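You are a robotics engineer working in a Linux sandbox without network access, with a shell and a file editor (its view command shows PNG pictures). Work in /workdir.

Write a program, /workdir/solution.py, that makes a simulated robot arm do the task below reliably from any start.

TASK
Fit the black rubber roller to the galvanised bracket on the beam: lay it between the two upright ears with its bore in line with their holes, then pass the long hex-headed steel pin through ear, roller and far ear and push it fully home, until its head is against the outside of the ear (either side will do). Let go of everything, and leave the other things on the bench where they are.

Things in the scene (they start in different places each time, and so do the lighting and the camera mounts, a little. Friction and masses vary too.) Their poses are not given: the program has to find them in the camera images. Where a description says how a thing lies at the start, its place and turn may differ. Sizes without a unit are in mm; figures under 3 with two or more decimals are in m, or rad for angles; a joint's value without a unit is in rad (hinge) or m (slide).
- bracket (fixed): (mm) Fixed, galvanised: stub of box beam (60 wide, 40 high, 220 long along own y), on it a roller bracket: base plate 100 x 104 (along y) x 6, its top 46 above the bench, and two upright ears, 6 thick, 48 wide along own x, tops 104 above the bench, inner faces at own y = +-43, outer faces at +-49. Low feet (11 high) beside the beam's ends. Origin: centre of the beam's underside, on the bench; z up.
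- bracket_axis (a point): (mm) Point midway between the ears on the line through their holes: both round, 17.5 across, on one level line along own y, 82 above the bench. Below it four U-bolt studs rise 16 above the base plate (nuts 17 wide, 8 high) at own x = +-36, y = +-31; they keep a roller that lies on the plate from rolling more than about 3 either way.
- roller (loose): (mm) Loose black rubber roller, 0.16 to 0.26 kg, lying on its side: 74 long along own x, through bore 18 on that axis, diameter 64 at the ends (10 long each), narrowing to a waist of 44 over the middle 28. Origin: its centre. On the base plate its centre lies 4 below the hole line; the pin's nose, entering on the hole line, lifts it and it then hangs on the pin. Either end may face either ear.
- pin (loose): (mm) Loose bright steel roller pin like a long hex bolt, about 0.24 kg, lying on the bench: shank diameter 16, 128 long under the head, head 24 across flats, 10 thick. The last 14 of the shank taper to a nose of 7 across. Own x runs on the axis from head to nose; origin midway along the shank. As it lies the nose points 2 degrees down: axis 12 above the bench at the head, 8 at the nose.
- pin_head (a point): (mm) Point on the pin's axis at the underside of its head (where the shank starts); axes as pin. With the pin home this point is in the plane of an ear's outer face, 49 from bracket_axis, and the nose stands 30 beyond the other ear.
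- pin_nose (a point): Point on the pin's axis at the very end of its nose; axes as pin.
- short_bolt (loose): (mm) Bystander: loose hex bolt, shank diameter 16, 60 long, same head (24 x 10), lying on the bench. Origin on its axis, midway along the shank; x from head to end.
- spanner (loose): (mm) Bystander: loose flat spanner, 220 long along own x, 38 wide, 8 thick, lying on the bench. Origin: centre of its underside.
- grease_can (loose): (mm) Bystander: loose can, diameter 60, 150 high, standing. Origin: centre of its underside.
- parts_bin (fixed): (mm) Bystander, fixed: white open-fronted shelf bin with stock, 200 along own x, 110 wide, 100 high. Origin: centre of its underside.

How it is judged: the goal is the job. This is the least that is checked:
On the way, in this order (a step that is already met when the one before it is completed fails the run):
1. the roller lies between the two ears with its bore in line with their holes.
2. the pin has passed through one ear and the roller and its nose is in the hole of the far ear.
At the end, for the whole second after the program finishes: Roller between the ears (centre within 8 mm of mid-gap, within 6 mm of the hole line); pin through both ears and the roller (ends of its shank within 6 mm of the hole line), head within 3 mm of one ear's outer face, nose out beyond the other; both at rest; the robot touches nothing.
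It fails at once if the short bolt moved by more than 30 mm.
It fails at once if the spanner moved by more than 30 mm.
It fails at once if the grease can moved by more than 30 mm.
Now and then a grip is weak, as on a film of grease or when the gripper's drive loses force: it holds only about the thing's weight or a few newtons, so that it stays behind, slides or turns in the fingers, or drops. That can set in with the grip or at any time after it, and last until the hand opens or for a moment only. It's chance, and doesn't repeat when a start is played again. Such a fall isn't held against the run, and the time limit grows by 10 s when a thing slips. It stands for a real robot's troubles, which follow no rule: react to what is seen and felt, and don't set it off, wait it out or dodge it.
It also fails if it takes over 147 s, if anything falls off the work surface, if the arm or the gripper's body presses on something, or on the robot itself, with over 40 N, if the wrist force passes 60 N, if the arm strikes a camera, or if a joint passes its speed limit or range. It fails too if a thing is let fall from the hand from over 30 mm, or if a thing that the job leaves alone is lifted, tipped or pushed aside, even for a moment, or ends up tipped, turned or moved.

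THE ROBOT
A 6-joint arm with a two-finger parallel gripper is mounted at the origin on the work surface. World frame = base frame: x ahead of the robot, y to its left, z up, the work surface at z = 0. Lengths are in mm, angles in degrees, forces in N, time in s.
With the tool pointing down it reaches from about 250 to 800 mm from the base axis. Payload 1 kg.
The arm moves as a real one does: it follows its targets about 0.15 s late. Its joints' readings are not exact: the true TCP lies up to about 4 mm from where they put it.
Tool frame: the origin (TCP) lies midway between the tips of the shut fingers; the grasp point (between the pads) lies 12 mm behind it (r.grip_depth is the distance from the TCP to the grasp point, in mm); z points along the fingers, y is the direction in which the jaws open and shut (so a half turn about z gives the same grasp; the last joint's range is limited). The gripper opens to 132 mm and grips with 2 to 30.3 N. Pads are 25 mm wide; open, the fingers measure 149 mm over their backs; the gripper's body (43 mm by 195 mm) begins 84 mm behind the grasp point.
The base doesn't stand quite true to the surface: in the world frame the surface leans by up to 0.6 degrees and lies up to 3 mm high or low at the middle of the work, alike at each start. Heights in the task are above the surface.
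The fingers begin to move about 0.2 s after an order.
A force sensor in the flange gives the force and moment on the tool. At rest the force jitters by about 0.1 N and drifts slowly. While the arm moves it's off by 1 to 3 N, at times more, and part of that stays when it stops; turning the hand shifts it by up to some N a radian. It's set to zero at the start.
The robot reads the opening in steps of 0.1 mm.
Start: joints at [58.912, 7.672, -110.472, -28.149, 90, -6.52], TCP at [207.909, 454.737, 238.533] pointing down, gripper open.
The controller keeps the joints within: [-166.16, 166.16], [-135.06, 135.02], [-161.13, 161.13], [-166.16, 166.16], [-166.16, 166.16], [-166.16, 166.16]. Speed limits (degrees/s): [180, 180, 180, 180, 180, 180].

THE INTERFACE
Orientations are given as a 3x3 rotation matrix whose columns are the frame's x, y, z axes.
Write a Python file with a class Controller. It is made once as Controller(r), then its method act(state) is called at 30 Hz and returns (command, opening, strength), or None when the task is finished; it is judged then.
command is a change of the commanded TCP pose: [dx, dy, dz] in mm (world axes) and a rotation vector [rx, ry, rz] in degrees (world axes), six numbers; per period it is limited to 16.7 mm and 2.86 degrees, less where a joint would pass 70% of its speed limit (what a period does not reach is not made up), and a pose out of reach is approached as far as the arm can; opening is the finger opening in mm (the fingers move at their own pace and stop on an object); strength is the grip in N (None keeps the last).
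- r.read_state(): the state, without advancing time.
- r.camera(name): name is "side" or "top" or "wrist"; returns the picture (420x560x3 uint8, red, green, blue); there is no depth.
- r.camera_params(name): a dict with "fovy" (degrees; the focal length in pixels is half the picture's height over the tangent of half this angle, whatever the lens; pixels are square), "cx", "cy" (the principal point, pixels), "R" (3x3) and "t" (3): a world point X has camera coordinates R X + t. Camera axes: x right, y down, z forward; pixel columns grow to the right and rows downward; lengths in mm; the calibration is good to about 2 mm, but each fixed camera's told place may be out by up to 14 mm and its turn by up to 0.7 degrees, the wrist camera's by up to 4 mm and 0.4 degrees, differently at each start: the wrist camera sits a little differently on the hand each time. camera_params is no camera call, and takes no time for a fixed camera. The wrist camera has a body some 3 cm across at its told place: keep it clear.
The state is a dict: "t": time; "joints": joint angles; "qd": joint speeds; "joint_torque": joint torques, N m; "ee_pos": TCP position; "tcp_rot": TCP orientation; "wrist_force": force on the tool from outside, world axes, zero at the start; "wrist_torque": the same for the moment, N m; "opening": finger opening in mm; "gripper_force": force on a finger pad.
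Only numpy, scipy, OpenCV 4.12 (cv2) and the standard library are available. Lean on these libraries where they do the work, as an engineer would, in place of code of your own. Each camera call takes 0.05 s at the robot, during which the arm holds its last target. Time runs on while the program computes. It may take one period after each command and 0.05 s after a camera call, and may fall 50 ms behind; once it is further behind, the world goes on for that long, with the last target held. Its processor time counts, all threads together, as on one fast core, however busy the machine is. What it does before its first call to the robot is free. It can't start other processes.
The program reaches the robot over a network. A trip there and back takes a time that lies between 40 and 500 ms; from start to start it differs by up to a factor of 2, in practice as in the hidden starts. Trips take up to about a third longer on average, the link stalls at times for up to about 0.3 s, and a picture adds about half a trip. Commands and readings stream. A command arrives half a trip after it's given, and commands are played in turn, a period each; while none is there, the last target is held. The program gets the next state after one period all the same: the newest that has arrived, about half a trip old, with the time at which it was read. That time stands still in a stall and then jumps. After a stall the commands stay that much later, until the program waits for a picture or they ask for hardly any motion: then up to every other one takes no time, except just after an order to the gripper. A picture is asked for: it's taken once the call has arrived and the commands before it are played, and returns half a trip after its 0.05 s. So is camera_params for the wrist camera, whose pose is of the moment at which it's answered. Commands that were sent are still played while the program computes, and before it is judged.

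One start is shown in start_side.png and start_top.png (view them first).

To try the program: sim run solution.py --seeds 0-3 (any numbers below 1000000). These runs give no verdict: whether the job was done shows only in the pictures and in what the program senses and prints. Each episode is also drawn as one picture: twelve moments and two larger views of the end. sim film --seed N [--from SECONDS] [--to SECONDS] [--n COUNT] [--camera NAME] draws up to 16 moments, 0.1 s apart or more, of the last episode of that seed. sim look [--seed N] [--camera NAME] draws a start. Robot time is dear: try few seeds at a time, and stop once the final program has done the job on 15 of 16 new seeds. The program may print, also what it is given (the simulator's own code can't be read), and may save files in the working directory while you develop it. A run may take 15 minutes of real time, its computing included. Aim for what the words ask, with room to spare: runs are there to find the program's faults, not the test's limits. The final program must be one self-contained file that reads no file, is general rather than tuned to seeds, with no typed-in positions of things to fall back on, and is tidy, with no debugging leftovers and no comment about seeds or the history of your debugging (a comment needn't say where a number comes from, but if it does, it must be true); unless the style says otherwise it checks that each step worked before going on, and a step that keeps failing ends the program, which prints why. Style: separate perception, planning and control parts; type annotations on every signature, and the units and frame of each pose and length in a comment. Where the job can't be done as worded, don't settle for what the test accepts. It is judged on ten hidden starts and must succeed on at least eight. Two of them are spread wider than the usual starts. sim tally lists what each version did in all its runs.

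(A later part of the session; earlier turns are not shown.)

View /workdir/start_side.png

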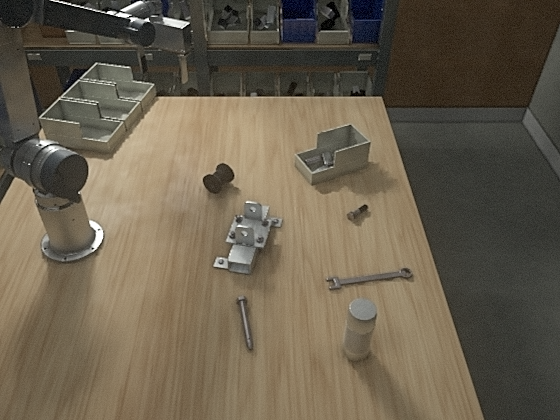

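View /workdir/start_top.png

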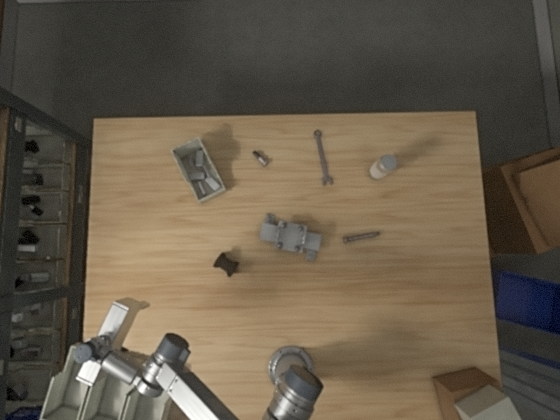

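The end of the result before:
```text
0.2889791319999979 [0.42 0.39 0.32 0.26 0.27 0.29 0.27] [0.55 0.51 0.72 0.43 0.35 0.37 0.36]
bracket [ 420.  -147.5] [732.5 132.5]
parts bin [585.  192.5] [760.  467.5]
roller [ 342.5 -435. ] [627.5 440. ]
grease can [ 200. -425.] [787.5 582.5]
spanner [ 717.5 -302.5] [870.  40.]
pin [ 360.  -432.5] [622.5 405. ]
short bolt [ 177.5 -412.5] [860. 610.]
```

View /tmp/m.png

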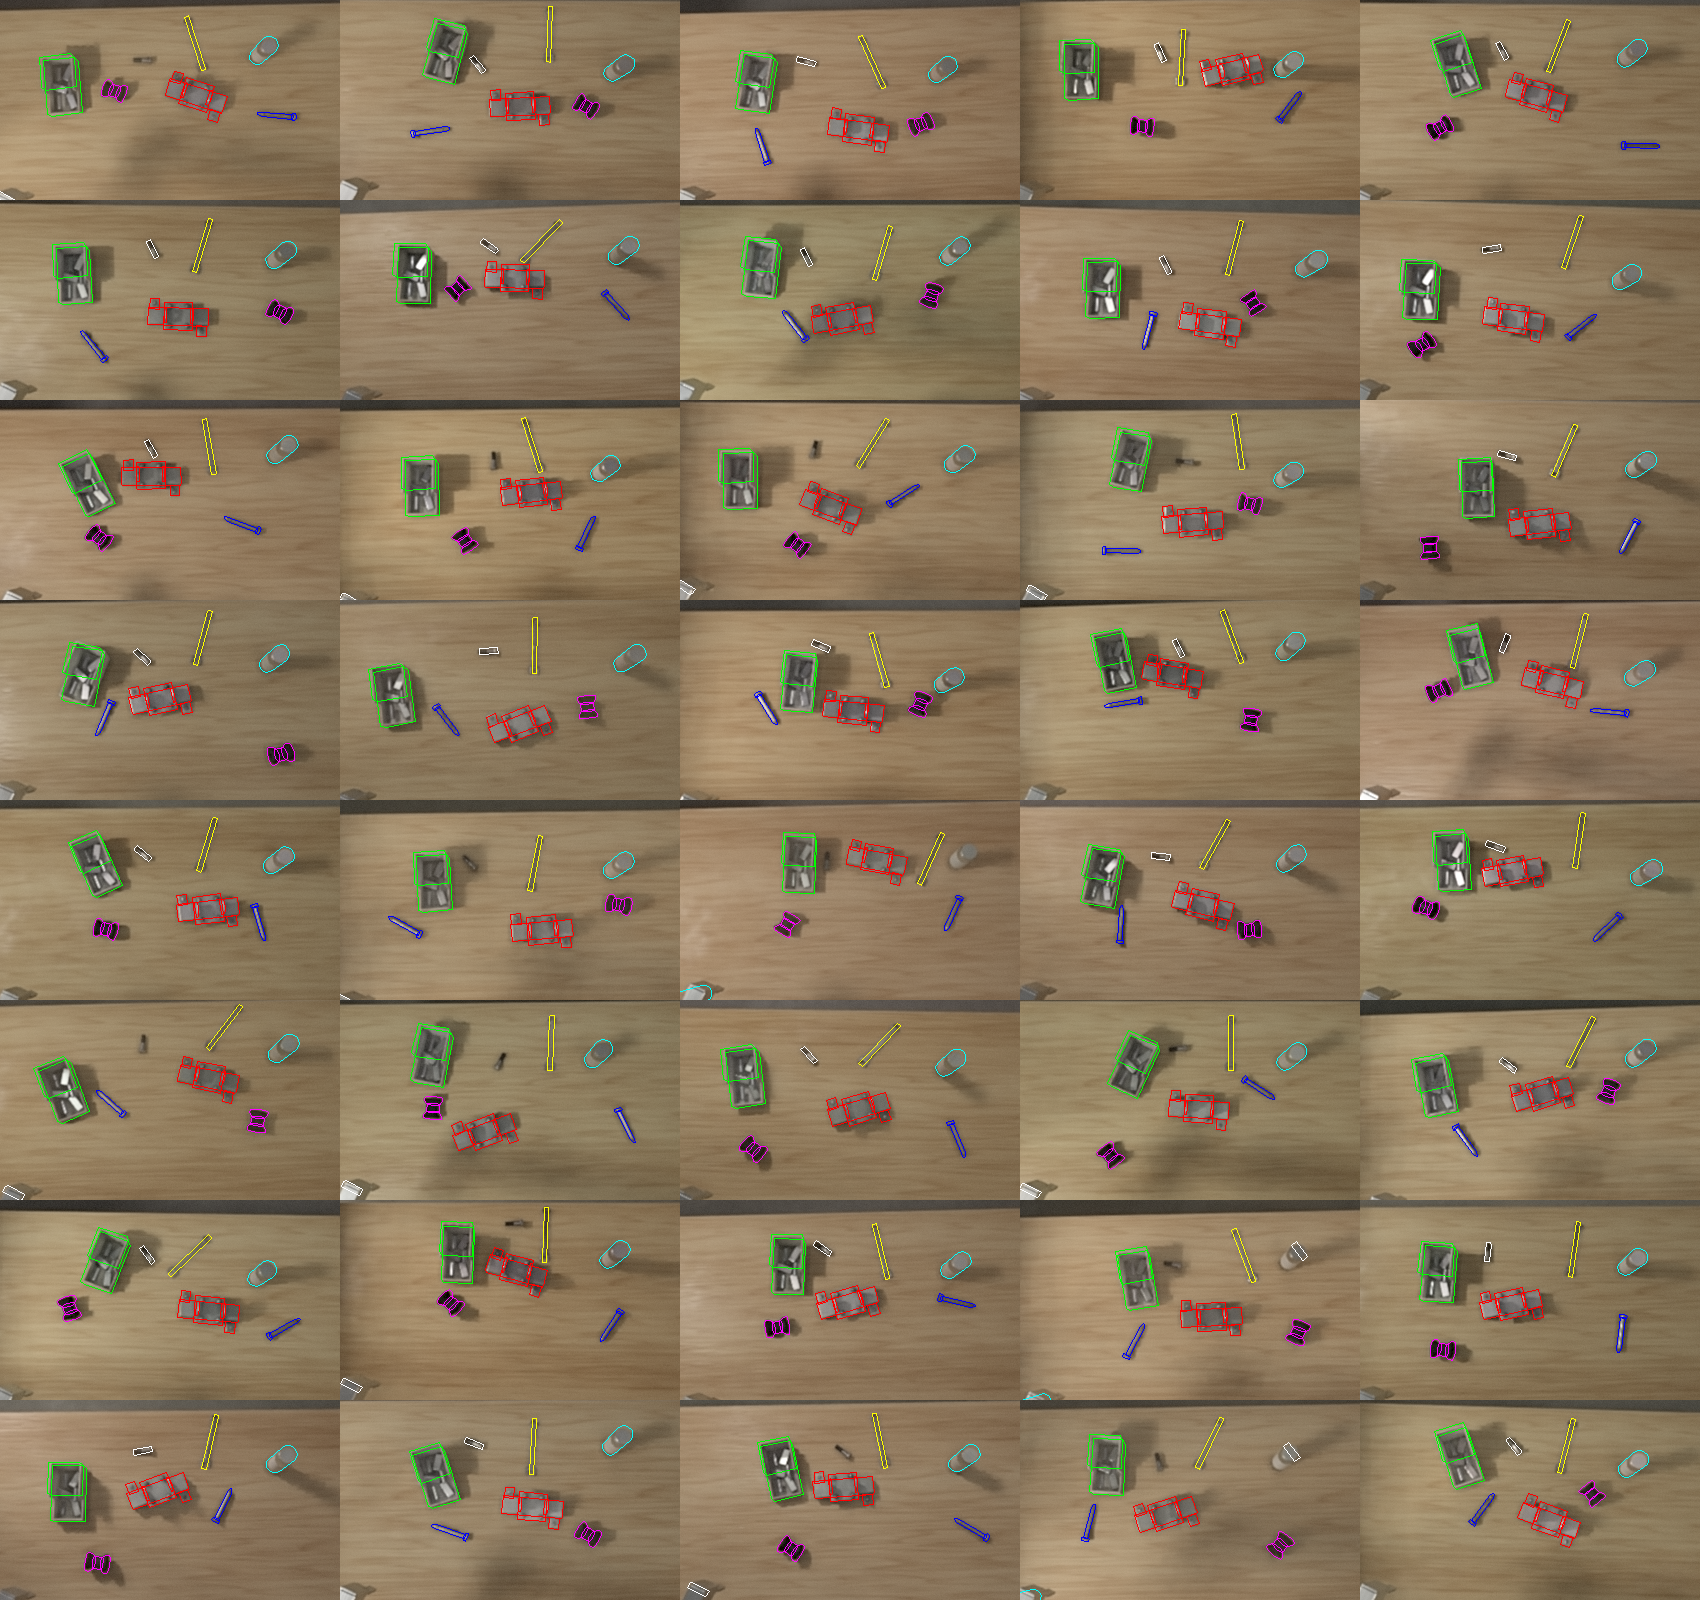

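```bash
cd /workdir; python3 - <<'E'
import pickle,numpy as np
from scipy.optimize import least_squares
log,sh=pickle.load(open('data/probe.pkl','rb'))
q=np.radians([s['joints'] for s,_ in log]);p=np.array([s['ee_pos'] for s,_ in log])
r=p[:,0]*np.cos(q[:,0])+p[:,1]*np.sin(q[:,0]); l=-p[:,0]*np.sin(q[:,0])+p[:,1]*np.cos(q[:,0]);print(np.median(l))
b=q[:,1]-q[:,2]
f=lambda x:np.r_[x[0]*np.sin(q[:,1])+x[1]*np.sin(b)+x[2]-r,x[0]*np.cos(q[:,1])+x[1]*np.cos(b)+x[3]-p[:,2]]
o=least_squares(f,[400,400,0,0],loss='soft_l1');print(o.x,np.median(abs(o.fun)))
E
cat > src/c_planning.py <<'E'
# =============================================================================
# Planning
# =============================================================================

DOWN = pose(turn=(180, 0, 0))  # tool frame pointing down, its x along the parent's x
SAFE_HEIGHT = 185.0            # TCP height (mm, world z) that clears everything on the bench
WRIST_LIMIT = 159.0            # usable range of the last joint, degrees
WRIST_OFFSET = 57.0            # distance of the TCP from the plane of the arm, mm

# Room kept round each thing, mm; more for those that must not be disturbed.
MARGINS = {BRACKET: 2.0, BIN: 3.0, ROLLER: 4.0, PIN: 4.0, CAN: 14.0, SPANNER: 16.0, BOLT: 12.0}


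def wrist_angles(hand: Pose) -> tuple[float, float]:
    """First and last joint angle (degrees) of a hand that points about down."""
    x, y = hand[:2, 3]
    base = np.degrees(np.arctan2(y, x) - np.arcsin(WRIST_OFFSET / max(np.hypot(x, y), 100.0)))
    return base, (base - heading(hand) + 180) % 360 - 180


def reachable(hand: Pose) -> bool:
    """Whether the arm can put the hand at this world pose."""
    wrist = apply(hand, (0, 0, -250))
    return (abs(wrist_angles(hand)[1]) < WRIST_LIMIT and 240 < norm(wrist[:2]) < 815
            and wrist[0] > 100)


def interpolate(start: Pose, goal: Pose) -> tuple[Callable[[float], Pose], float]:
    """Straight path between hand poses, turning the way that the last joint allows.

    Returns the world pose as a function of progress (0 to 1), and the angle turned.
    """
    (base0, wrist0), (base1, wrist1) = wrist_angles(start), wrist_angles(goal)
    yaw = (base1 - wrist1) - (base0 - wrist0)
    rest = pose(turn=(0, 0, -yaw))[:3, :3] @ goal[:3, :3] @ start[:3, :3].T
    tilt = Rotation.from_matrix(rest).as_rotvec(degrees=True)

    def at(progress: float) -> Pose:
        hand = pose(turn=(0, 0, progress * yaw)) @ pose(turn=progress * tilt) @ start
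        hand[:3, 3] = start[:3, 3] + progress * (goal[:3, 3] - start[:3, 3])
        return hand

    return at, float(np.hypot(yaw, norm(tilt)))


def raised(hand: Pose, height: float) -> Pose:
    """The hand lifted to at least `height` (mm, world z)."""
    return moved(hand, (0, 0, max(height - hand[2, 3], 0)))


def filled(corners: Array, step: float) -> Array:
    """Grid of points (mm) about `step` apart that fills the corners' bounding box."""
    axes = [np.linspace(a, b, int(np.ceil((b - a) / step)) + 1)
            for a, b in zip(corners.min(0), corners.max(0))]
    return np.stack(np.meshgrid(*axes), -1).reshape(-1, 3)


def hand_points(camera: Camera, opening: float) -> Array:
    """Points (mm, tool frame) that stand for the fingers, gripper body and camera."""
    parts = [*fingers(opening), box((-21.5, 21.5), (-97.5, 97.5), (-140, -95.5)),
             box(*[(-18, 18)] * 3) + camera.mount[:3, 3]]
    return np.vstack([filled(part, 22) for part in parts])


def load_points(shape: Shape, grip: Pose) -> Array:
    """Points (mm, tool frame) that stand for a held thing."""
    return apply(grip, np.vstack([filled(part, 16) for part in shape.parts]))


class Scene:
    """Where everything is thought to be; all poses are world poses in mm."""

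    def __init__(self, surveyed: dict[Shape, Pose]) -> None:
        self.surveyed = surveyed                # as the overhead camera saw them at the start
        self.poses = dict(surveyed)
        self.offsets: dict[Shape, Array] = {}   # errors of the survey, where they are known

    def update(self, shape: Shape, frame: Pose) -> None:
        """Take a close-up measurement; the first of each thing also corrects the survey."""
        self.poses[shape] = frame
        self.offsets.setdefault(shape, frame[:3, 3] - self.surveyed[shape][:3, 3])
        for other, rough in self.surveyed.items():
            if other not in self.offsets:
                self.poses[other] = self.corrected(rough)

    def corrected(self, rough: Pose) -> Pose:
        """An overhead estimate, shifted by the survey's known errors nearby."""
        weights = [1 / (norm(self.surveyed[s][:2, 3] - rough[:2, 3]) + 30) ** 2 for s in self.offsets]
        return moved(rough, np.average(list(self.offsets.values()), 0, weights))

    def clearance(self, points: Array, ignore: Sequence[Shape] = ()) -> float:
        """Least room (mm) beyond their margins between the things and the world points."""
        least = np.inf
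        for shape, frame in self.poses.items():
            if shape in ignore:
                continue
            own = apply(inv(frame), points[norm(points[:, :2] - frame[:2, 3], axis=1) < 180])
            if not len(own):
                continue
            if shape is CAN:
                gaps = [np.c_[norm(own[:, :2], axis=1) - 30, own[:, 2] - 150]]
            else:
                # The bin counts as full height all over: its ends are easily mistaken.
                parts = [np.vstack(shape.parts)] if shape is BIN else shape.parts
                gaps = [np.maximum(part.min(0) - own, own - part.max(0)) for part in parts]
            for gap in gaps:
                distance = norm(np.maximum(gap, 0), axis=1) + np.minimum(gap.max(1), 0)
                least = min(least, distance.min() - MARGINS[shape])
        return float(least)


def plan_route(scene: Scene, start: Pose, goal: Pose, body: Array, held: Sequence[Shape]) -> list[Pose]:
    """Hand poses up, across and down, at the lowest height at which `body` passes freely.

    `body` holds the points (mm, tool frame) of the hand and of what it carries.
    """
    lowest = max(start[2, 3], goal[2, 3])
    for height in np.arange(lowest, SAFE_HEIGHT + 20, 15):
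        at, angle = interpolate(raised(start, height), raised(goal, height))
        count = int(norm(goal[:2, 3] - start[:2, 3]) / 20 + angle / 10) + 2
        if scene.clearance(np.vstack([apply(at(s), body) for s in np.linspace(0, 1, count)]), held) > 6:
            break
    else:
        height = SAFE_HEIGHT + 20
    return [raised(start, height), raised(goal, height), goal]


def plan_look(camera: Camera, target: Array, yaw: float, height: float = SAFE_HEIGHT,
              aside: float = 0.0) -> Pose:
    """Upright hand pose from which the wrist camera sees the world point `target`.

    The TCP is at `height` (mm, world z) and `aside` (mm, tool y) off the centred
    view; the heading is the reachable one nearest to `yaw`.
    """
    for change in sorted(range(-180, 180, 5), key=abs):
        hand = lying((0, 0, height), yaw + change) @ DOWN
        eye = hand @ camera.mount
        sight = eye[:3, :3] @ (0, -0.04, 1)
        aim = eye[:3, 3] + sight * (target[2] - eye[2, 3]) / sight[2]
        hand = moved(hand, target - aim) @ pose((0, aside, 0))
        if reachable(hand):
            return hand
    raise StepFailed("the place to be looked at is out of reach")


@dataclass
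class Grasp:
    """A way to take hold of a thing."""
    hand: Pose       # world pose, mm
    opening: float   # of the fingers on the way down, mm
    usable: bool     # False if it only serves to move the thing to a better place


def tip_height(hand: Pose, opening: float) -> float:
    """World z (mm) of the lowest corner of the fingers."""
    return float(apply(hand, np.vstack(fingers(opening)))[:, 2].min())


def best_grasp(scene: Scene, camera: Camera, shape: Shape,
               options: Iterable[tuple[float, Grasp]]) -> Grasp:
    """The cheapest of the (cost, grasp) options, counting lack of room as a cost."""
    best, best_cost = None, np.inf
    for cost, grasp in sorted(options, key=lambda option: option[0]):
        if cost >= best_cost:
            break
        if not reachable(grasp.hand):
            continue
        body = apply(grasp.hand, hand_points(camera, grasp.opening))
        room = scene.clearance(np.vstack([body + (0, 0, up) for up in (0, 40)]), [shape])
        cost += 3 * max(6 - room, 0) + 20 * max(-room, 0)
        if room > -4 and cost < best_cost:
            best, best_cost = grasp, cost
    if best is None:
        raise StepFailed(f"there is no room to grasp the {shape.name}")
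    return best


def plan_roller_grasp(scene: Scene, camera: Camera, current: Pose) -> Grasp:
    """Grasp across the roller's waist, leaning away from tall neighbours if need be."""
    roller, options = scene.poses[ROLLER], []
    for flip, lean, skew in itertools.product((0, 180), range(-30, 31, 6), (0, -12, 12)):
        depth = 16 - abs(lean) / 4  # of the roller's axis behind the TCP, mm
        hand = roller @ pose(turn=(lean, 0, 0)) @ pose((0, 0, -depth), (0, 0, flip + skew)) @ DOWN
        turn = abs(wrist_angles(hand)[1] - wrist_angles(current)[1])
        options.append((abs(lean) / 2 + abs(skew) + turn / 60, Grasp(hand, 76.0, True)))
    return best_grasp(scene, camera, ROLLER, options)


PIN_HOLD = -22.0      # where the pin is held: near its centre of mass; mm, own x
TIP_CLEARANCE = 1.5   # of the fingers above the bench while they close on the pin, mm


def plan_pin_grasp(scene: Scene, camera: Camera) -> Grasp:
    """Grasp across the shank, with the camera over the nose if there is any way."""
    pin, options = scene.poses[PIN], []
    on_bench = abs(slope(pin) - PIN.rest_pitch) < 4
    base = lying(pin[:3, 3], heading(pin)) if on_bench else pin
    for flip, shift, lean, skew in itertools.product(
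            (0, 180), (0, -8, 8, -20, 20, 35), range(-16, 17, 4), (0, -8, 8, -16, 16, -24, 24)):
        opening = 30 + 0.5 * abs(skew)
        hand = base @ pose((PIN_HOLD + shift, 0, 0), (lean, 0, 0)) @ pose(turn=(0, 0, flip + skew)) @ DOWN
        depth = 11.0
        if on_bench:
            bench = pin[2, 3] - PIN.rest_height
            depth = (tip_height(hand, opening) - bench - TIP_CLEARANCE) / -hand[2, 2]
        if depth > 1.5:
            usable = flip == 0 and abs(shift) <= 8 and depth > 3.5
            cost = abs(lean) + 0.8 * abs(skew) + abs(shift) / 2 + (0 if usable else 45)
            options.append((cost, Grasp(hand @ pose((0, 0, depth)), opening, usable)))
    return best_grasp(scene, camera, PIN, options)


def squared_grip(hand: Pose, frame: Pose) -> Pose:
    """Grip of a round thing at world pose `frame`, once the jaws have centred it."""
    grip = DOWN @ inv(hand) @ frame
    middle = grip[:3, 3] - grip[:3, 0] * grip[0, 3] / grip[0, 0]
    along = float((grip[:3, 3] - middle) @ grip[:3, 0])
    squared = lying((0, 0, middle[2]), 0 if grip[0, 0] > 0 else 180, slope(grip))
    return DOWN @ squared @ pose((along, 0, 0))


def plan_free_place(scene: Scene, shape: Shape, grip: Pose, near: Array, bench: float) -> Pose:
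    """Hand pose that lays the held thing on open bench, pointing away from the robot.

    `near` is the preferred place (mm, world x and y), `bench` the bench's world z.
    """
    space = filled(box((-110, 110), (-110, 110), (bench + 5, bench + 5)), 20)
    places = itertools.product(range(320, 621, 30), range(-420, 421, 30))
    for place in sorted(places, key=lambda p: norm(near - p)):
        if scene.clearance(space + (*place, 0), [shape]) < 5:
            continue
        outward = np.degrees(np.arctan2(place[1], place[0]))
        for turn in (0, 60, -60):
            hand = lying((*place, bench + shape.rest_height), outward + turn, shape.rest_pitch) @ inv(grip)
            if reachable(hand):
                return hand
    raise StepFailed(f"there is no free place for the {shape.name}")


def entry_frame(bracket: Pose, side: int) -> Pose:
    """World pose of the hole's mouth on the outside of an ear: x inwards, z up."""
    return bracket @ pose((0, side * EAR_OUTER, HOLE_HEIGHT), (0, 0, -90 * side))


def pin_at(entry: Pose, depth: float, across: float = 0.0, up: float = 0.0) -> Pose:
    """World pose of the pin with its nose `depth` (mm) beyond the mouth of the hole."""
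    return entry @ pose((depth - PIN_NOSE, across, up))


STANDOFF = 10.0   # of the pin's nose from the ear before it goes in, mm


def plan_entry(scene: Scene, camera: Camera) -> tuple[Pose, float]:
    """The entry frame with the more room, and a sideways offset (mm) to wait at.

    At that offset the wrist camera sees the held pin against bare bench.
    """
    grip = DOWN @ pose((-PIN_HOLD, 0, 9))
    body = np.vstack([hand_points(camera, 40), load_points(PIN, grip)])
    options = []
    for side, across in itertools.product((1, -1), (-60.0, 60.0, 0.0)):
        entry = entry_frame(scene.poses[BRACKET], side)
        hands = [pin_at(entry, -STANDOFF, offset) @ inv(grip) for offset in (0, across)]
        if all(reachable(hand) for hand in hands):
            points = np.vstack([apply(hand, body) for hand in hands])
            room = scene.clearance(points, [PIN, ROLLER, BRACKET])
            way = norm(hands[1][:2, 3] - scene.poses[PIN][:2, 3])
            # Each end of the beam has a grey foot on its +y side in the entry frame.
            backdrop = 0 if across < 0 else 8 if across > 0 else 25
            options.append((min(room, 25) - backdrop - way / 100, room, entry, across))
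    options = [option for option in options if option[1] > -4]
    if not options:
        raise StepFailed("there is no room to bring the pin to either ear")
    return max(options, key=lambda option: option[0])[2:]


E
cat > src/d_arm.py <<'E'
# =============================================================================
# Control
# =============================================================================

Command = tuple[Array, float, float]        # pose change, opening (mm), strength (N)
Steps = Generator[Command, None, Any]       # a routine that yields one command a period

PERIOD = 1 / 30       # s
FULL_STRENGTH = 30.0  # N


class Dropped(StepFailed):
    """The held thing has left the fingers."""


class Arm:
    """Motion primitives.  All poses are world poses of the tool frame, in mm."""

    def __init__(self, robot: Any) -> None:
        self.robot = robot
        self.state = robot.read_state()
        self.target = self.hand          # where the commands given so far lead
        self.opening = FULL_OPENING      # ordered, mm
        self.strength = FULL_STRENGTH
        self.held_width: float | None = None   # finger opening on the held thing, mm
        self.force_zero = np.zeros(3)

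    @property
    def hand(self) -> Pose:
        """The newest measured pose."""
        hand = pose(self.state["ee_pos"])
        hand[:3, :3] = self.state["tcp_rot"]
        return hand

    @property
    def force(self) -> Array:
        """Outside force on the tool since the last tare (N, world axes)."""
        return np.asarray(self.state["wrist_force"]) - self.force_zero

    def at_rest(self) -> bool:
        """Whether the arm has reached its target and stopped."""
        error = inv(self.target) @ self.hand
        return bool(norm(error[:3, 3]) < 4 and abs(error[1, 0]) < 0.02
                    and np.abs(self.state["qd"]).max() < 0.6)

    def step(self, target: Pose) -> Steps:
        """Command one period's motion, and watch for the loss of a held thing."""
        turn = Rotation.from_matrix(target[:3, :3] @ self.target[:3, :3].T).as_rotvec(degrees=True)
        change = np.r_[target[:3, 3] - self.target[:3, 3], turn]
        self.target = target
        yield change, self.opening, self.strength
        if self.held_width is not None and self.state["opening"] < self.held_width - 5:
            self.held_width = None
            raise Dropped("it slipped out of the fingers")

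    def hold(self, seconds: float) -> Steps:
        """Stand still."""
        for _ in range(round(seconds / PERIOD)):
            yield from self.step(self.target)

    def settle(self) -> Steps:
        """Wait until the arm stands still at its target, then tare the force sensor."""
        forces = []
        for _ in range(round(3.0 / PERIOD)):
            yield from self.step(self.target)
            forces = forces + [self.state["wrist_force"]] if self.at_rest() else []
            if len(forces) == 4:
                self.force_zero = np.mean(forces, 0)
                self.target = self.hand
                return
        self.target = self.hand
        raise StepFailed("the arm did not reach its target")

    def move(self, *goals: Pose, speed: float = 350.0) -> Steps:
        """Move smoothly through the goals, at up to `speed` (mm/s)."""
        loaded = self.held_width is not None
        speed, acceleration = (min(speed, 240.0), 700.0) if loaded else (speed, 1200.0)
        for goal in goals:
            at, angle = interpolate(self.target, goal)
            length = norm(goal[:3, 3] - self.target[:3, 3])
            duration = max(1.5 * length / speed, np.sqrt(6 * length / acceleration),
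                           1.5 * angle / 78, np.sqrt(6 * angle / 300))
            for s in np.linspace(0, 1, int(np.ceil(duration / PERIOD)) + 1)[1:]:
                yield from self.step(at(s * s * (3 - 2 * s)))

    def press(self, goal: Pose, limit: float, lead: float, give: float = 0.0) -> Steps:
        """Creep straight to `goal`; returns True if a force of `limit` (N) stopped it.

        The target never runs more than `lead` (mm) ahead of the measured hand, which
        bounds the force however late the readings are.  The hand yields to sideways
        forces by `give` (mm/s per N).  The arm must have settled beforehand.
        """
        start = self.target
        way = goal[:3, 3] - start[:3, 3]
        length = norm(way)
        direction = way / max(length, 1e-6)
        ordered, drift, force = 0.0, np.zeros(3), np.zeros(3)
        for _ in range(round((3.0 + 2.0 * length / lead) / PERIOD)):
            done = (self.hand[:3, 3] - start[:3, 3]) @ direction
            force += 0.5 * (self.force - force)
            against = -force @ direction
            sideways = force + against * direction
            if against > limit or norm(sideways) > 30:
                yield from self.step(moved(start, done * direction + drift))
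                return True
            if ordered >= length and (done > length - 0.3 or self.at_rest() and done > length - 1):
                return False
            drift += give * PERIOD * max(1 - 2.0 / max(norm(sideways), 1e-6), 0) * sideways
            ordered = max(ordered, min(ordered + 2.2 * lead * PERIOD, done + lead, length))
            yield from self.step(moved(start, ordered * direction + drift))
        yield from self.step(moved(start, done * direction + drift))
        return True

    def set_fingers(self, opening: float, strength: float = FULL_STRENGTH) -> Steps:
        """Order an opening (mm) and wait until the fingers have moved and stopped."""
        self.held_width = None
        self.opening, self.strength = opening, strength
        before, recent = self.state["opening"], []
        for _ in range(round(2.5 / PERIOD)):
            yield from self.step(self.target)
            now = self.state["opening"]
            recent = [*recent, (self.state["t"], now)]
            earlier = [width for t, width in recent if t < self.state["t"] - 0.15]
            if abs(now - opening) < 1.5 or (earlier and abs(now - before) > 3 and abs(now - earlier[-1]) < 0.25):
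                return

    def picture(self, name: str) -> Steps:
        """Let the arm come to rest and return a View from the named camera."""
        yield from self.hold(0.3)
        for _ in range(3):
            image = self.robot.camera(name)
            self.state = self.robot.read_state()
            if self.at_rest():
                self.target = self.hand
                return View(image, self.hand, self.state["opening"]) if name == "wrist" else View(image, np.eye(4))
            yield from self.settle()
        raise StepFailed("the arm did not stand still for a picture")


E
cat > dev/wrap.py <<'E'


# ---- development wrapper
import pickle as _pk, time as _tm, os as _os
np.set_printoptions(precision=2, suppress=True, linewidth=170)
class _R:
    def __init__(s, r): s.r = r; s.shots = []; s.params = {}
    def read_state(s): return s.r.read_state()
    def camera(s, n):
        im = s.r.camera(n); s.shots.append((n, im, s.r.read_state())); return im
    def camera_params(s, n):
        p = s.r.camera_params(n); s.params[n] = (p, s.r.read_state()); return p
_fits = []
_fit0 = fit
def fit(views, camera, shape, start, spread, *a, **k):
    t = _tm.process_time(); f = _fit0(views, camera, shape, start, spread, *a, **k)
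    _fits.append(dict(views=[(v.image, v.carrier, v.opening) for v in views], cam=(camera.mount, camera.focal, camera.centre, camera.radial),
        cam2=(f.camera.mount, f.camera.focal, f.camera.centre, f.camera.radial), shape=shape.name, start=start, spread=spread, frame=f.frame, support=f.support, k=k, a=a, cpu=_tm.process_time()-t))
    return f
_C = Controller
class Controller(_C):
    def __init__(s, r):
        s._r = _R(r); s._log = []; super().__init__(s._r)
    def act(s, st):
        try:
            c = super().act(st)
            c = _inject(s, st, c) if c is not None and '_inject' in globals() else c
        except Exception:
            import traceback; print(traceback.format_exc()); c = None
        s._log.append((st, c))
        if c is None or (st['t'] > 145 and not hasattr(s, '_d')):
            s._d = 1
            n = 'data/run_%d.pkl' % (_tm.time() * 1000 % 1e9); print('saved', n)
            _pk.dump(dict(log=s._log, shots=s._r.shots, params=s._r.params, fits=_fits), open(n, 'wb'))
        return c
E
cat > dev/e_probe.py <<'E'
class Controller:
    def __init__(s,r): s.r=r; s.arm=Arm(r); s.g=s.run()
    def act(s,st): s.arm.state=st; return next(s.g,None)
    def say(s,*a): print(round(s.arm.state['t'],1),*a)
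    def locate(s,shape):
        arm=s.arm; g=s.scene.poses[shape]; vs=[]
        for k in range(2):
            yield from arm.move(raised(arm.target,SAFE_HEIGHT),plan_look(s.cam,g[:3,3],heading(g),aside=50*(2*k-1)))
            v=yield from arm.picture('wrist'); vs.append(v)
            if k==0: g,sc=search(v,s.cam,v.evidence(shape)*~v.hidden(s.cam),shape,g,(40,40),[f+t for f in range(0,shape.period,180) for t in range(-12,13,3)],1.0)
            f=fit(vs,s.cam,shape,g,(5,5,3,.01,.3,5)); s.say(shape.name,sc,f.frame[:3,3],heading(f.frame),f.support)
        s.scene.update(shape,f.frame)
    def run(s):
        arm=s.arm
        s.cam=Camera.from_params(s.r.camera_params('wrist'),420,arm.hand); top=Camera.from_params(s.r.camera_params('top'),420,np.eye(4))
        print(s.cam)
        v=yield from arm.picture('top')
        r=survey(v,top,(BRACKET,BIN,ROLLER,CAN,SPANNER,PIN),{}); s.scene=Scene({k:p for k,(p,_) in r.items()})
        B=r[BRACKET][0]; a=(heading(B)+90)%180-90; vs=[]; c=apply(B,(0,0,30))
        for yaw,h,aside,tilt in [(90,185,0,(0,0,0)),(90,250,40,(20,0,0)),(0,185,0,(0,0,0)),(0,200,0,(0,20,0)),(-90,200,0,(20,0,0)),(-90,165,0,(0,0,0))]:
            H=plan_look(s.cam,c,a+yaw,h,aside); P=H.copy();P[:3,3]=c; H=P@pose(turn=tilt)@inv(P)@H
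            yield from arm.move(H); vs.append((yield from arm.picture('wrist')))
            if len(vs)==1: B,sc=search(vs[0],s.cam,vs[0].evidence(BRACKET),BRACKET,B,(40,40),range(-6,7,2),1.5)
        f=fit(vs,s.cam,BRACKET,B,(8,8,4,.5,.5,3),(12,8,5,3),calibrate=True); s.say(f, s.arm.state['joints']); s.cam=f.camera; s.scene.update(BRACKET,f.frame); B=f.frame
        yield from s.locate(ROLLER)
        g=plan_roller_grasp(s.scene,s.cam,arm.target); arm.opening=g.opening
        yield from arm.move(raised(g.hand,SAFE_HEIGHT),g.hand); yield from arm.settle()
        yield from arm.set_fingers(0); s.say('closed',arm.state['opening'],arm.force); arm.held_width=arm.state['opening']
        grip=squared_grip(arm.hand,s.scene.poses[ROLLER]); print(grip)
        seat=[B@pose((0,0,78),(0,0,t))@inv(grip) for t in (90,-90)]; seat=min(seat,key=lambda h:abs(wrist_angles(h)[1]-wrist_angles(arm.target)[1]))
        yield from arm.move(*plan_route(s.scene,arm.target,moved(seat,(0,0,70)),np.vstack([hand_points(s.cam,44),load_points(ROLLER,grip)]),[ROLLER]))
        v=yield from arm.picture('wrist'); f=fit([v],s.cam,ROLLER,v.carrier@grip,(3,1,4,.01,4,1)); s.say('in hand',inv(grip)@inv(v.carrier)@f.frame,f.support)
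        yield from arm.move(moved(seat,(0,0,4)),speed=100); yield from arm.settle()
        hit=yield from arm.press(moved(seat,(0,0,-4)),5,3); s.say('seat',hit,arm.hand[2,3]-seat[2,3],arm.force)
        yield from arm.set_fingers(62)
        yield from arm.move(raised(arm.target,SAFE_HEIGHT)); arm.opening=132
        yield from arm.move(plan_look(s.cam,c,heading(seat))); v=yield from arm.picture('wrist')
        f=fit([v],s.cam,ROLLER,seat@grip,(5,5,3,.01,2,3)); s.say('seated',inv(B)@f.frame,f.support); s.scene.update(ROLLER,f.frame)
        yield from s.locate(PIN)
        g=plan_pin_grasp(s.scene,s.cam); arm.opening=g.opening; print(g)
        yield from arm.move(raised(g.hand,SAFE_HEIGHT),moved(g.hand,(0,0,4))); yield from arm.settle()
        hit=yield from arm.press(moved(g.hand,(0,0,-7)),5,2.5); tz=tip_height(arm.hand,g.opening); s.say('touch',hit,tz,arm.force)
        pin=s.scene.poses[PIN].copy(); pin[2,3]=tz+10
        yield from arm.move(moved(arm.hand,(0,0,1.5))); yield from arm.settle()
        yield from arm.set_fingers(0); s.say('closed',arm.state['opening'],arm.force); arm.held_width=arm.state['opening']
        grip=squared_grip(arm.hand,pin); print(grip)
        v=yield from arm.picture('wrist'); f=fit([v],s.cam,PIN,v.carrier@grip,(3,1,2,.01,3,1)); s.say('in hand',inv(grip)@inv(v.carrier)@f.frame,f.support)
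        E,ac=plan_entry(s.scene,s.cam); print(E,ac)
        yield from arm.move(*plan_route(s.scene,moved(arm.target,(0,0,25)),pin_at(E,-STANDOFF,ac)@inv(grip),np.vstack([hand_points(s.cam,16),load_points(PIN,grip)]),[PIN]))
        v=yield from arm.picture('wrist'); f=fit([v],s.cam,PIN,v.carrier@grip,(3,1,2,.01,3,1)); s.say('in hand',inv(grip)@inv(v.carrier)@f.frame,f.support)
        yield from arm.move(pin_at(E,-5)@inv(grip)); v=yield from arm.picture('wrist'); arm.strength=20; yield from arm.settle()
        s.say('insert')
        hit=yield from arm.press(pin_at(E,69)@inv(grip),14,6,0.06); s.say('in',hit,(inv(E)@arm.hand@grip)[:3,3]+(64,0,0),arm.force)
        v=yield from arm.picture('wrist')
        yield from arm.set_fingers(42); v=yield from arm.picture('wrist')
        push=lambda d: E@pose((d-138-13,0,-10))@DOWN
        yield from arm.move(push(69-8)); v=yield from arm.picture('wrist'); yield from arm.set_fingers(0); yield from arm.settle(); s.say('push')
        hit=yield from arm.press(push(132),14,3); s.say('pushed',hit,(inv(push(128))@arm.hand)[:3,3],arm.force)
        yield from arm.move(push(115)); v=yield from arm.picture('wrist'); yield from arm.move(raised(arm.target,SAFE_HEIGHT)); arm.opening=132
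        yield from arm.move(plan_look(s.cam,c,heading(E))); v=yield from arm.picture('wrist')
E
cat src/[a-d]*.py dev/e_probe.py dev/wrap.py > dev/probe2.py; sim run dev/probe2.py --seeds 1
```

```text
56.81988075802518
[362.74028438 331.77410377 156.19581971  35.8178019 ] 0.14691454711918084
seed 1: ran (10.69 s, 0.18 s of it while the program computed)
  peaks (forces smoothed over 0.04 s; joint_speed as a share of its limit): {'wrist_N': 0.91, 'joint_speed': 0.7}
  printed:
    Camera(mount=array([[  -0.  ,   -0.96,   -0.27,   74.49],
           [   1.  ,   -0.  ,    0.  ,   -9.77],
           [  -0.  ,   -0.27,    0.96, -156.3 ],
           [   0.  ,    0.  ,    0.  ,    1.  ]]), focal=np.float64(386.7706516907411), centre=array([279.18, 202.18]), radial=0.0)
    Traceback (most recent call last):
      File "/workdir/dev/probe2.py", line 929, in act
        c = super().act(st)
      File "/workdir/dev/probe2.py", line 846, in act
        def act(s,st): s.arm.state=st; return next(s.g,None)
                                              ~~~~^^^^^^^^^^
      File "/workdir/dev/probe2.py", line 865, in run
        yield from arm.move(H); vs.append((yield from arm.picture('wrist')))
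                                           ^^^^^^^^^^^^^^^^^^^^^^^^^^^^^^^
      File "/workdir/dev/probe2.py", line 840, in picture
        yield from self.settle()
      File "/workdir/dev/probe2.py", line 776, in settle
        raise StepFailed("the arm did not reach its target")
    program.StepFailed: the arm did not reach its target
    
    saved data/run_213683302.pkl
seed 1 drawn, picture: /workdir/pics/film_2_1.png
1 run
```

```bash
cd /workdir; python3 - <<'E'
import pickle,numpy as np,glob
np.set_printoptions(precision=1,suppress=True,linewidth=170)
d=pickle.load(open(sorted(glob.glob('data/run_*'))[-1],'rb'))
p=d['log'][0][0]['ee_pos'].copy()
for i,(s,c) in enumerate(d['log']):
    if c: p+=c[0][:3]
    if i%8==0: print(round(s['t'],2),s['ee_pos'],p,s['joints'],s['qd'])
E
```

```text
0.0 [207.6 454.2 237.6] [207.6 454.2 237.6] [  58.9    7.7 -110.5  -28.1   90.    -6.5] [-0.   0.  -0.1  0.   0.1  0.1]
0.43 [207.6 454.2 237.6] [207.6 454.2 237.6] [  58.9    7.7 -110.5  -28.1   90.    -6.5] [-0.1  0.   0.  -0.1  0.   0. ]
1.47 [207.6 454.2 237.6] [222.2 442.4 235.8] [  58.9    7.7 -110.5  -28.1   90.    -6.5] [ 0.  -0.  -0.1  0.1 -0.1 -0. ]
1.7 [207.6 454.2 237.6] [261.3 410.5 231.1] [  58.9    7.7 -110.5  -28.1   90.    -6.7] [-0.6  0.1 -0.  -0.1 -0.  -4. ]
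2.0 [226.1 440.  235.5] [318.1 364.3 224.3] [  56.2    7.2 -111.6  -28.7   90.   -11.3] [-16.6  -3.4  -6.5  -3.3  -0.  -27.5]
2.27 [267.5 406.7 230.7] [385.6 309.2 216.1] [  50.     6.4 -113.5  -29.8   90.   -21.5] [-28.4  -1.6  -6.3  -4.9  -0.1 -46.6]
2.52 [321.5 363.2 226.9] [457.  251.1 207.5] [  41.8    6.3 -114.5  -31.    90.   -34.9] [-36.1   2.1  -0.5  -5.3   0.  -58.9]
2.83 [395.8 299.6 215.5] [525.4 195.4 199.3] [  30.6    9.1 -113.3  -32.4   90.   -53.5] [-37.2  14.8  11.9  -3.5   0.  -62.7]
3.06 [458.2 249.  208.3] [583.9 147.7 192.2] [  22.3   13.4 -109.4  -32.8   90.   -67.8] [-33.1  21.4  21.3  -0.   -0.  -58.6]
3.35 [532.8 189.2 200.1] [625.6 113.8 187.2] [  13.8   20.2 -101.9  -32.2   90.   -83.5] [-24.6  24.   28.8   5.    0.  -45.2]
3.57 [576.7 153.3 194.8] [643.7  99.1 185. ] [  9.4  24.9 -95.9 -30.9  90.  -92.1] [-18.   22.   29.4   7.2  -0.  -36.6]
3.88 [626.2 112.8 188.8] [643.9  98.9 185. ] [   5.1   30.9  -87.7  -28.6   90.1 -101.2] [ -9.   13.7  20.    6.2   0.1 -19.2]
4.63 [644.1  99.8 186. ] [659.8 106.5 190.2] [   3.8   33.3  -84.2  -27.4   90.1 -104.3] [-0.3  0.1  0.1  0.   0.1  0. ]
4.88 [644.2  99.3 185.9] [707.4 129.3 205.9] [   3.7   33.3  -84.1  -27.4   90.1 -104.3] [-0.   0.4  1.4  2.2 -0.1 -0. ]
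5.17 [660.1 103.  190.6] [743.7 146.7 217.9] [   4.2   36.8  -75.5  -18.6   89.5 -103.5] [ 5.9 29.9 71.  66.6 -5.6  6.5]
5.42 [703.8 122.7 205.9] [745.8 147.6 218.6] [   5.9   48.6  -49.     3.5   88.  -101.6] [  6.1  57.7 124.   94.3  -4.9   6.8]
6.19 [733.7 140.3 214.9] [745.8 147.6 218.6] [   7.3   69.1   -5.8   32.    87.  -100.1] [ 0.8 -0.   0.4 -0.  -0.1  0.2]
6.47 [733.6 141.3 215.3] [745.8 147.6 218.6] [   7.4   69.1   -5.8   32.    86.9 -100.1] [ 0.2  0.   0.1  0.  -0.2  0. ]
6.72 [733.7 141.4 215.4] [745.8 147.6 218.6] [   7.4   69.1   -5.8   32.    86.9 -100.1] [ 0.   0.1  0.1 -0.1 -0.1  0.1]
7.01 [733.7 141.4 215.4] [745.8 147.6 218.6] [   7.4   69.1   -5.7   32.    86.9 -100.1] [-0.  -0.   0.   0.1 -0.1 -0. ]
7.28 [733.7 141.4 215.4] [745.8 147.6 218.6] [   7.4   69.1   -5.7   32.    86.9 -100.1] [-0.1  0.   0.   0.1 -0.   0. ]
7.54 [733.7 141.4 215.4] [745.8 147.6 218.6] [   7.4   69.1   -5.7   32.    86.9 -100.1] [ 0.  -0.   0.  -0.1 -0.1 -0. ]
7.79 [733.7 141.4 215.5] [745.8 147.6 218.6] [   7.4   69.1   -5.7   32.    86.9 -100.1] [-0.  -0.  -0.  -0.  -0.1  0. ]
8.06 [733.7 141.4 215.4] [745.8 147.6 218.6] [   7.4   69.1   -5.7   32.    86.9 -100.1] [-0.  -0.   0.1 -0.   0.1 -0. ]
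8.32 [733.7 141.4 215.4] [745.8 147.6 218.6] [   7.4   69.1   -5.7   32.    86.9 -100.1] [ 0.1  0.  -0.  -0.   0.   0.1]
8.6 [733.7 141.4 215.4] [745.8 147.6 218.6] [   7.4   69.1   -5.7   32.    86.9 -100.1] [ 0.1 -0.   0.1 -0.1  0.1 -0. ]
8.85 [733.7 141.4 215.4] [745.8 147.6 218.6] [   7.4   69.1   -5.7   32.    86.9 -100.1] [ 0.  -0.1  0.1 -0.   0.1  0. ]
```

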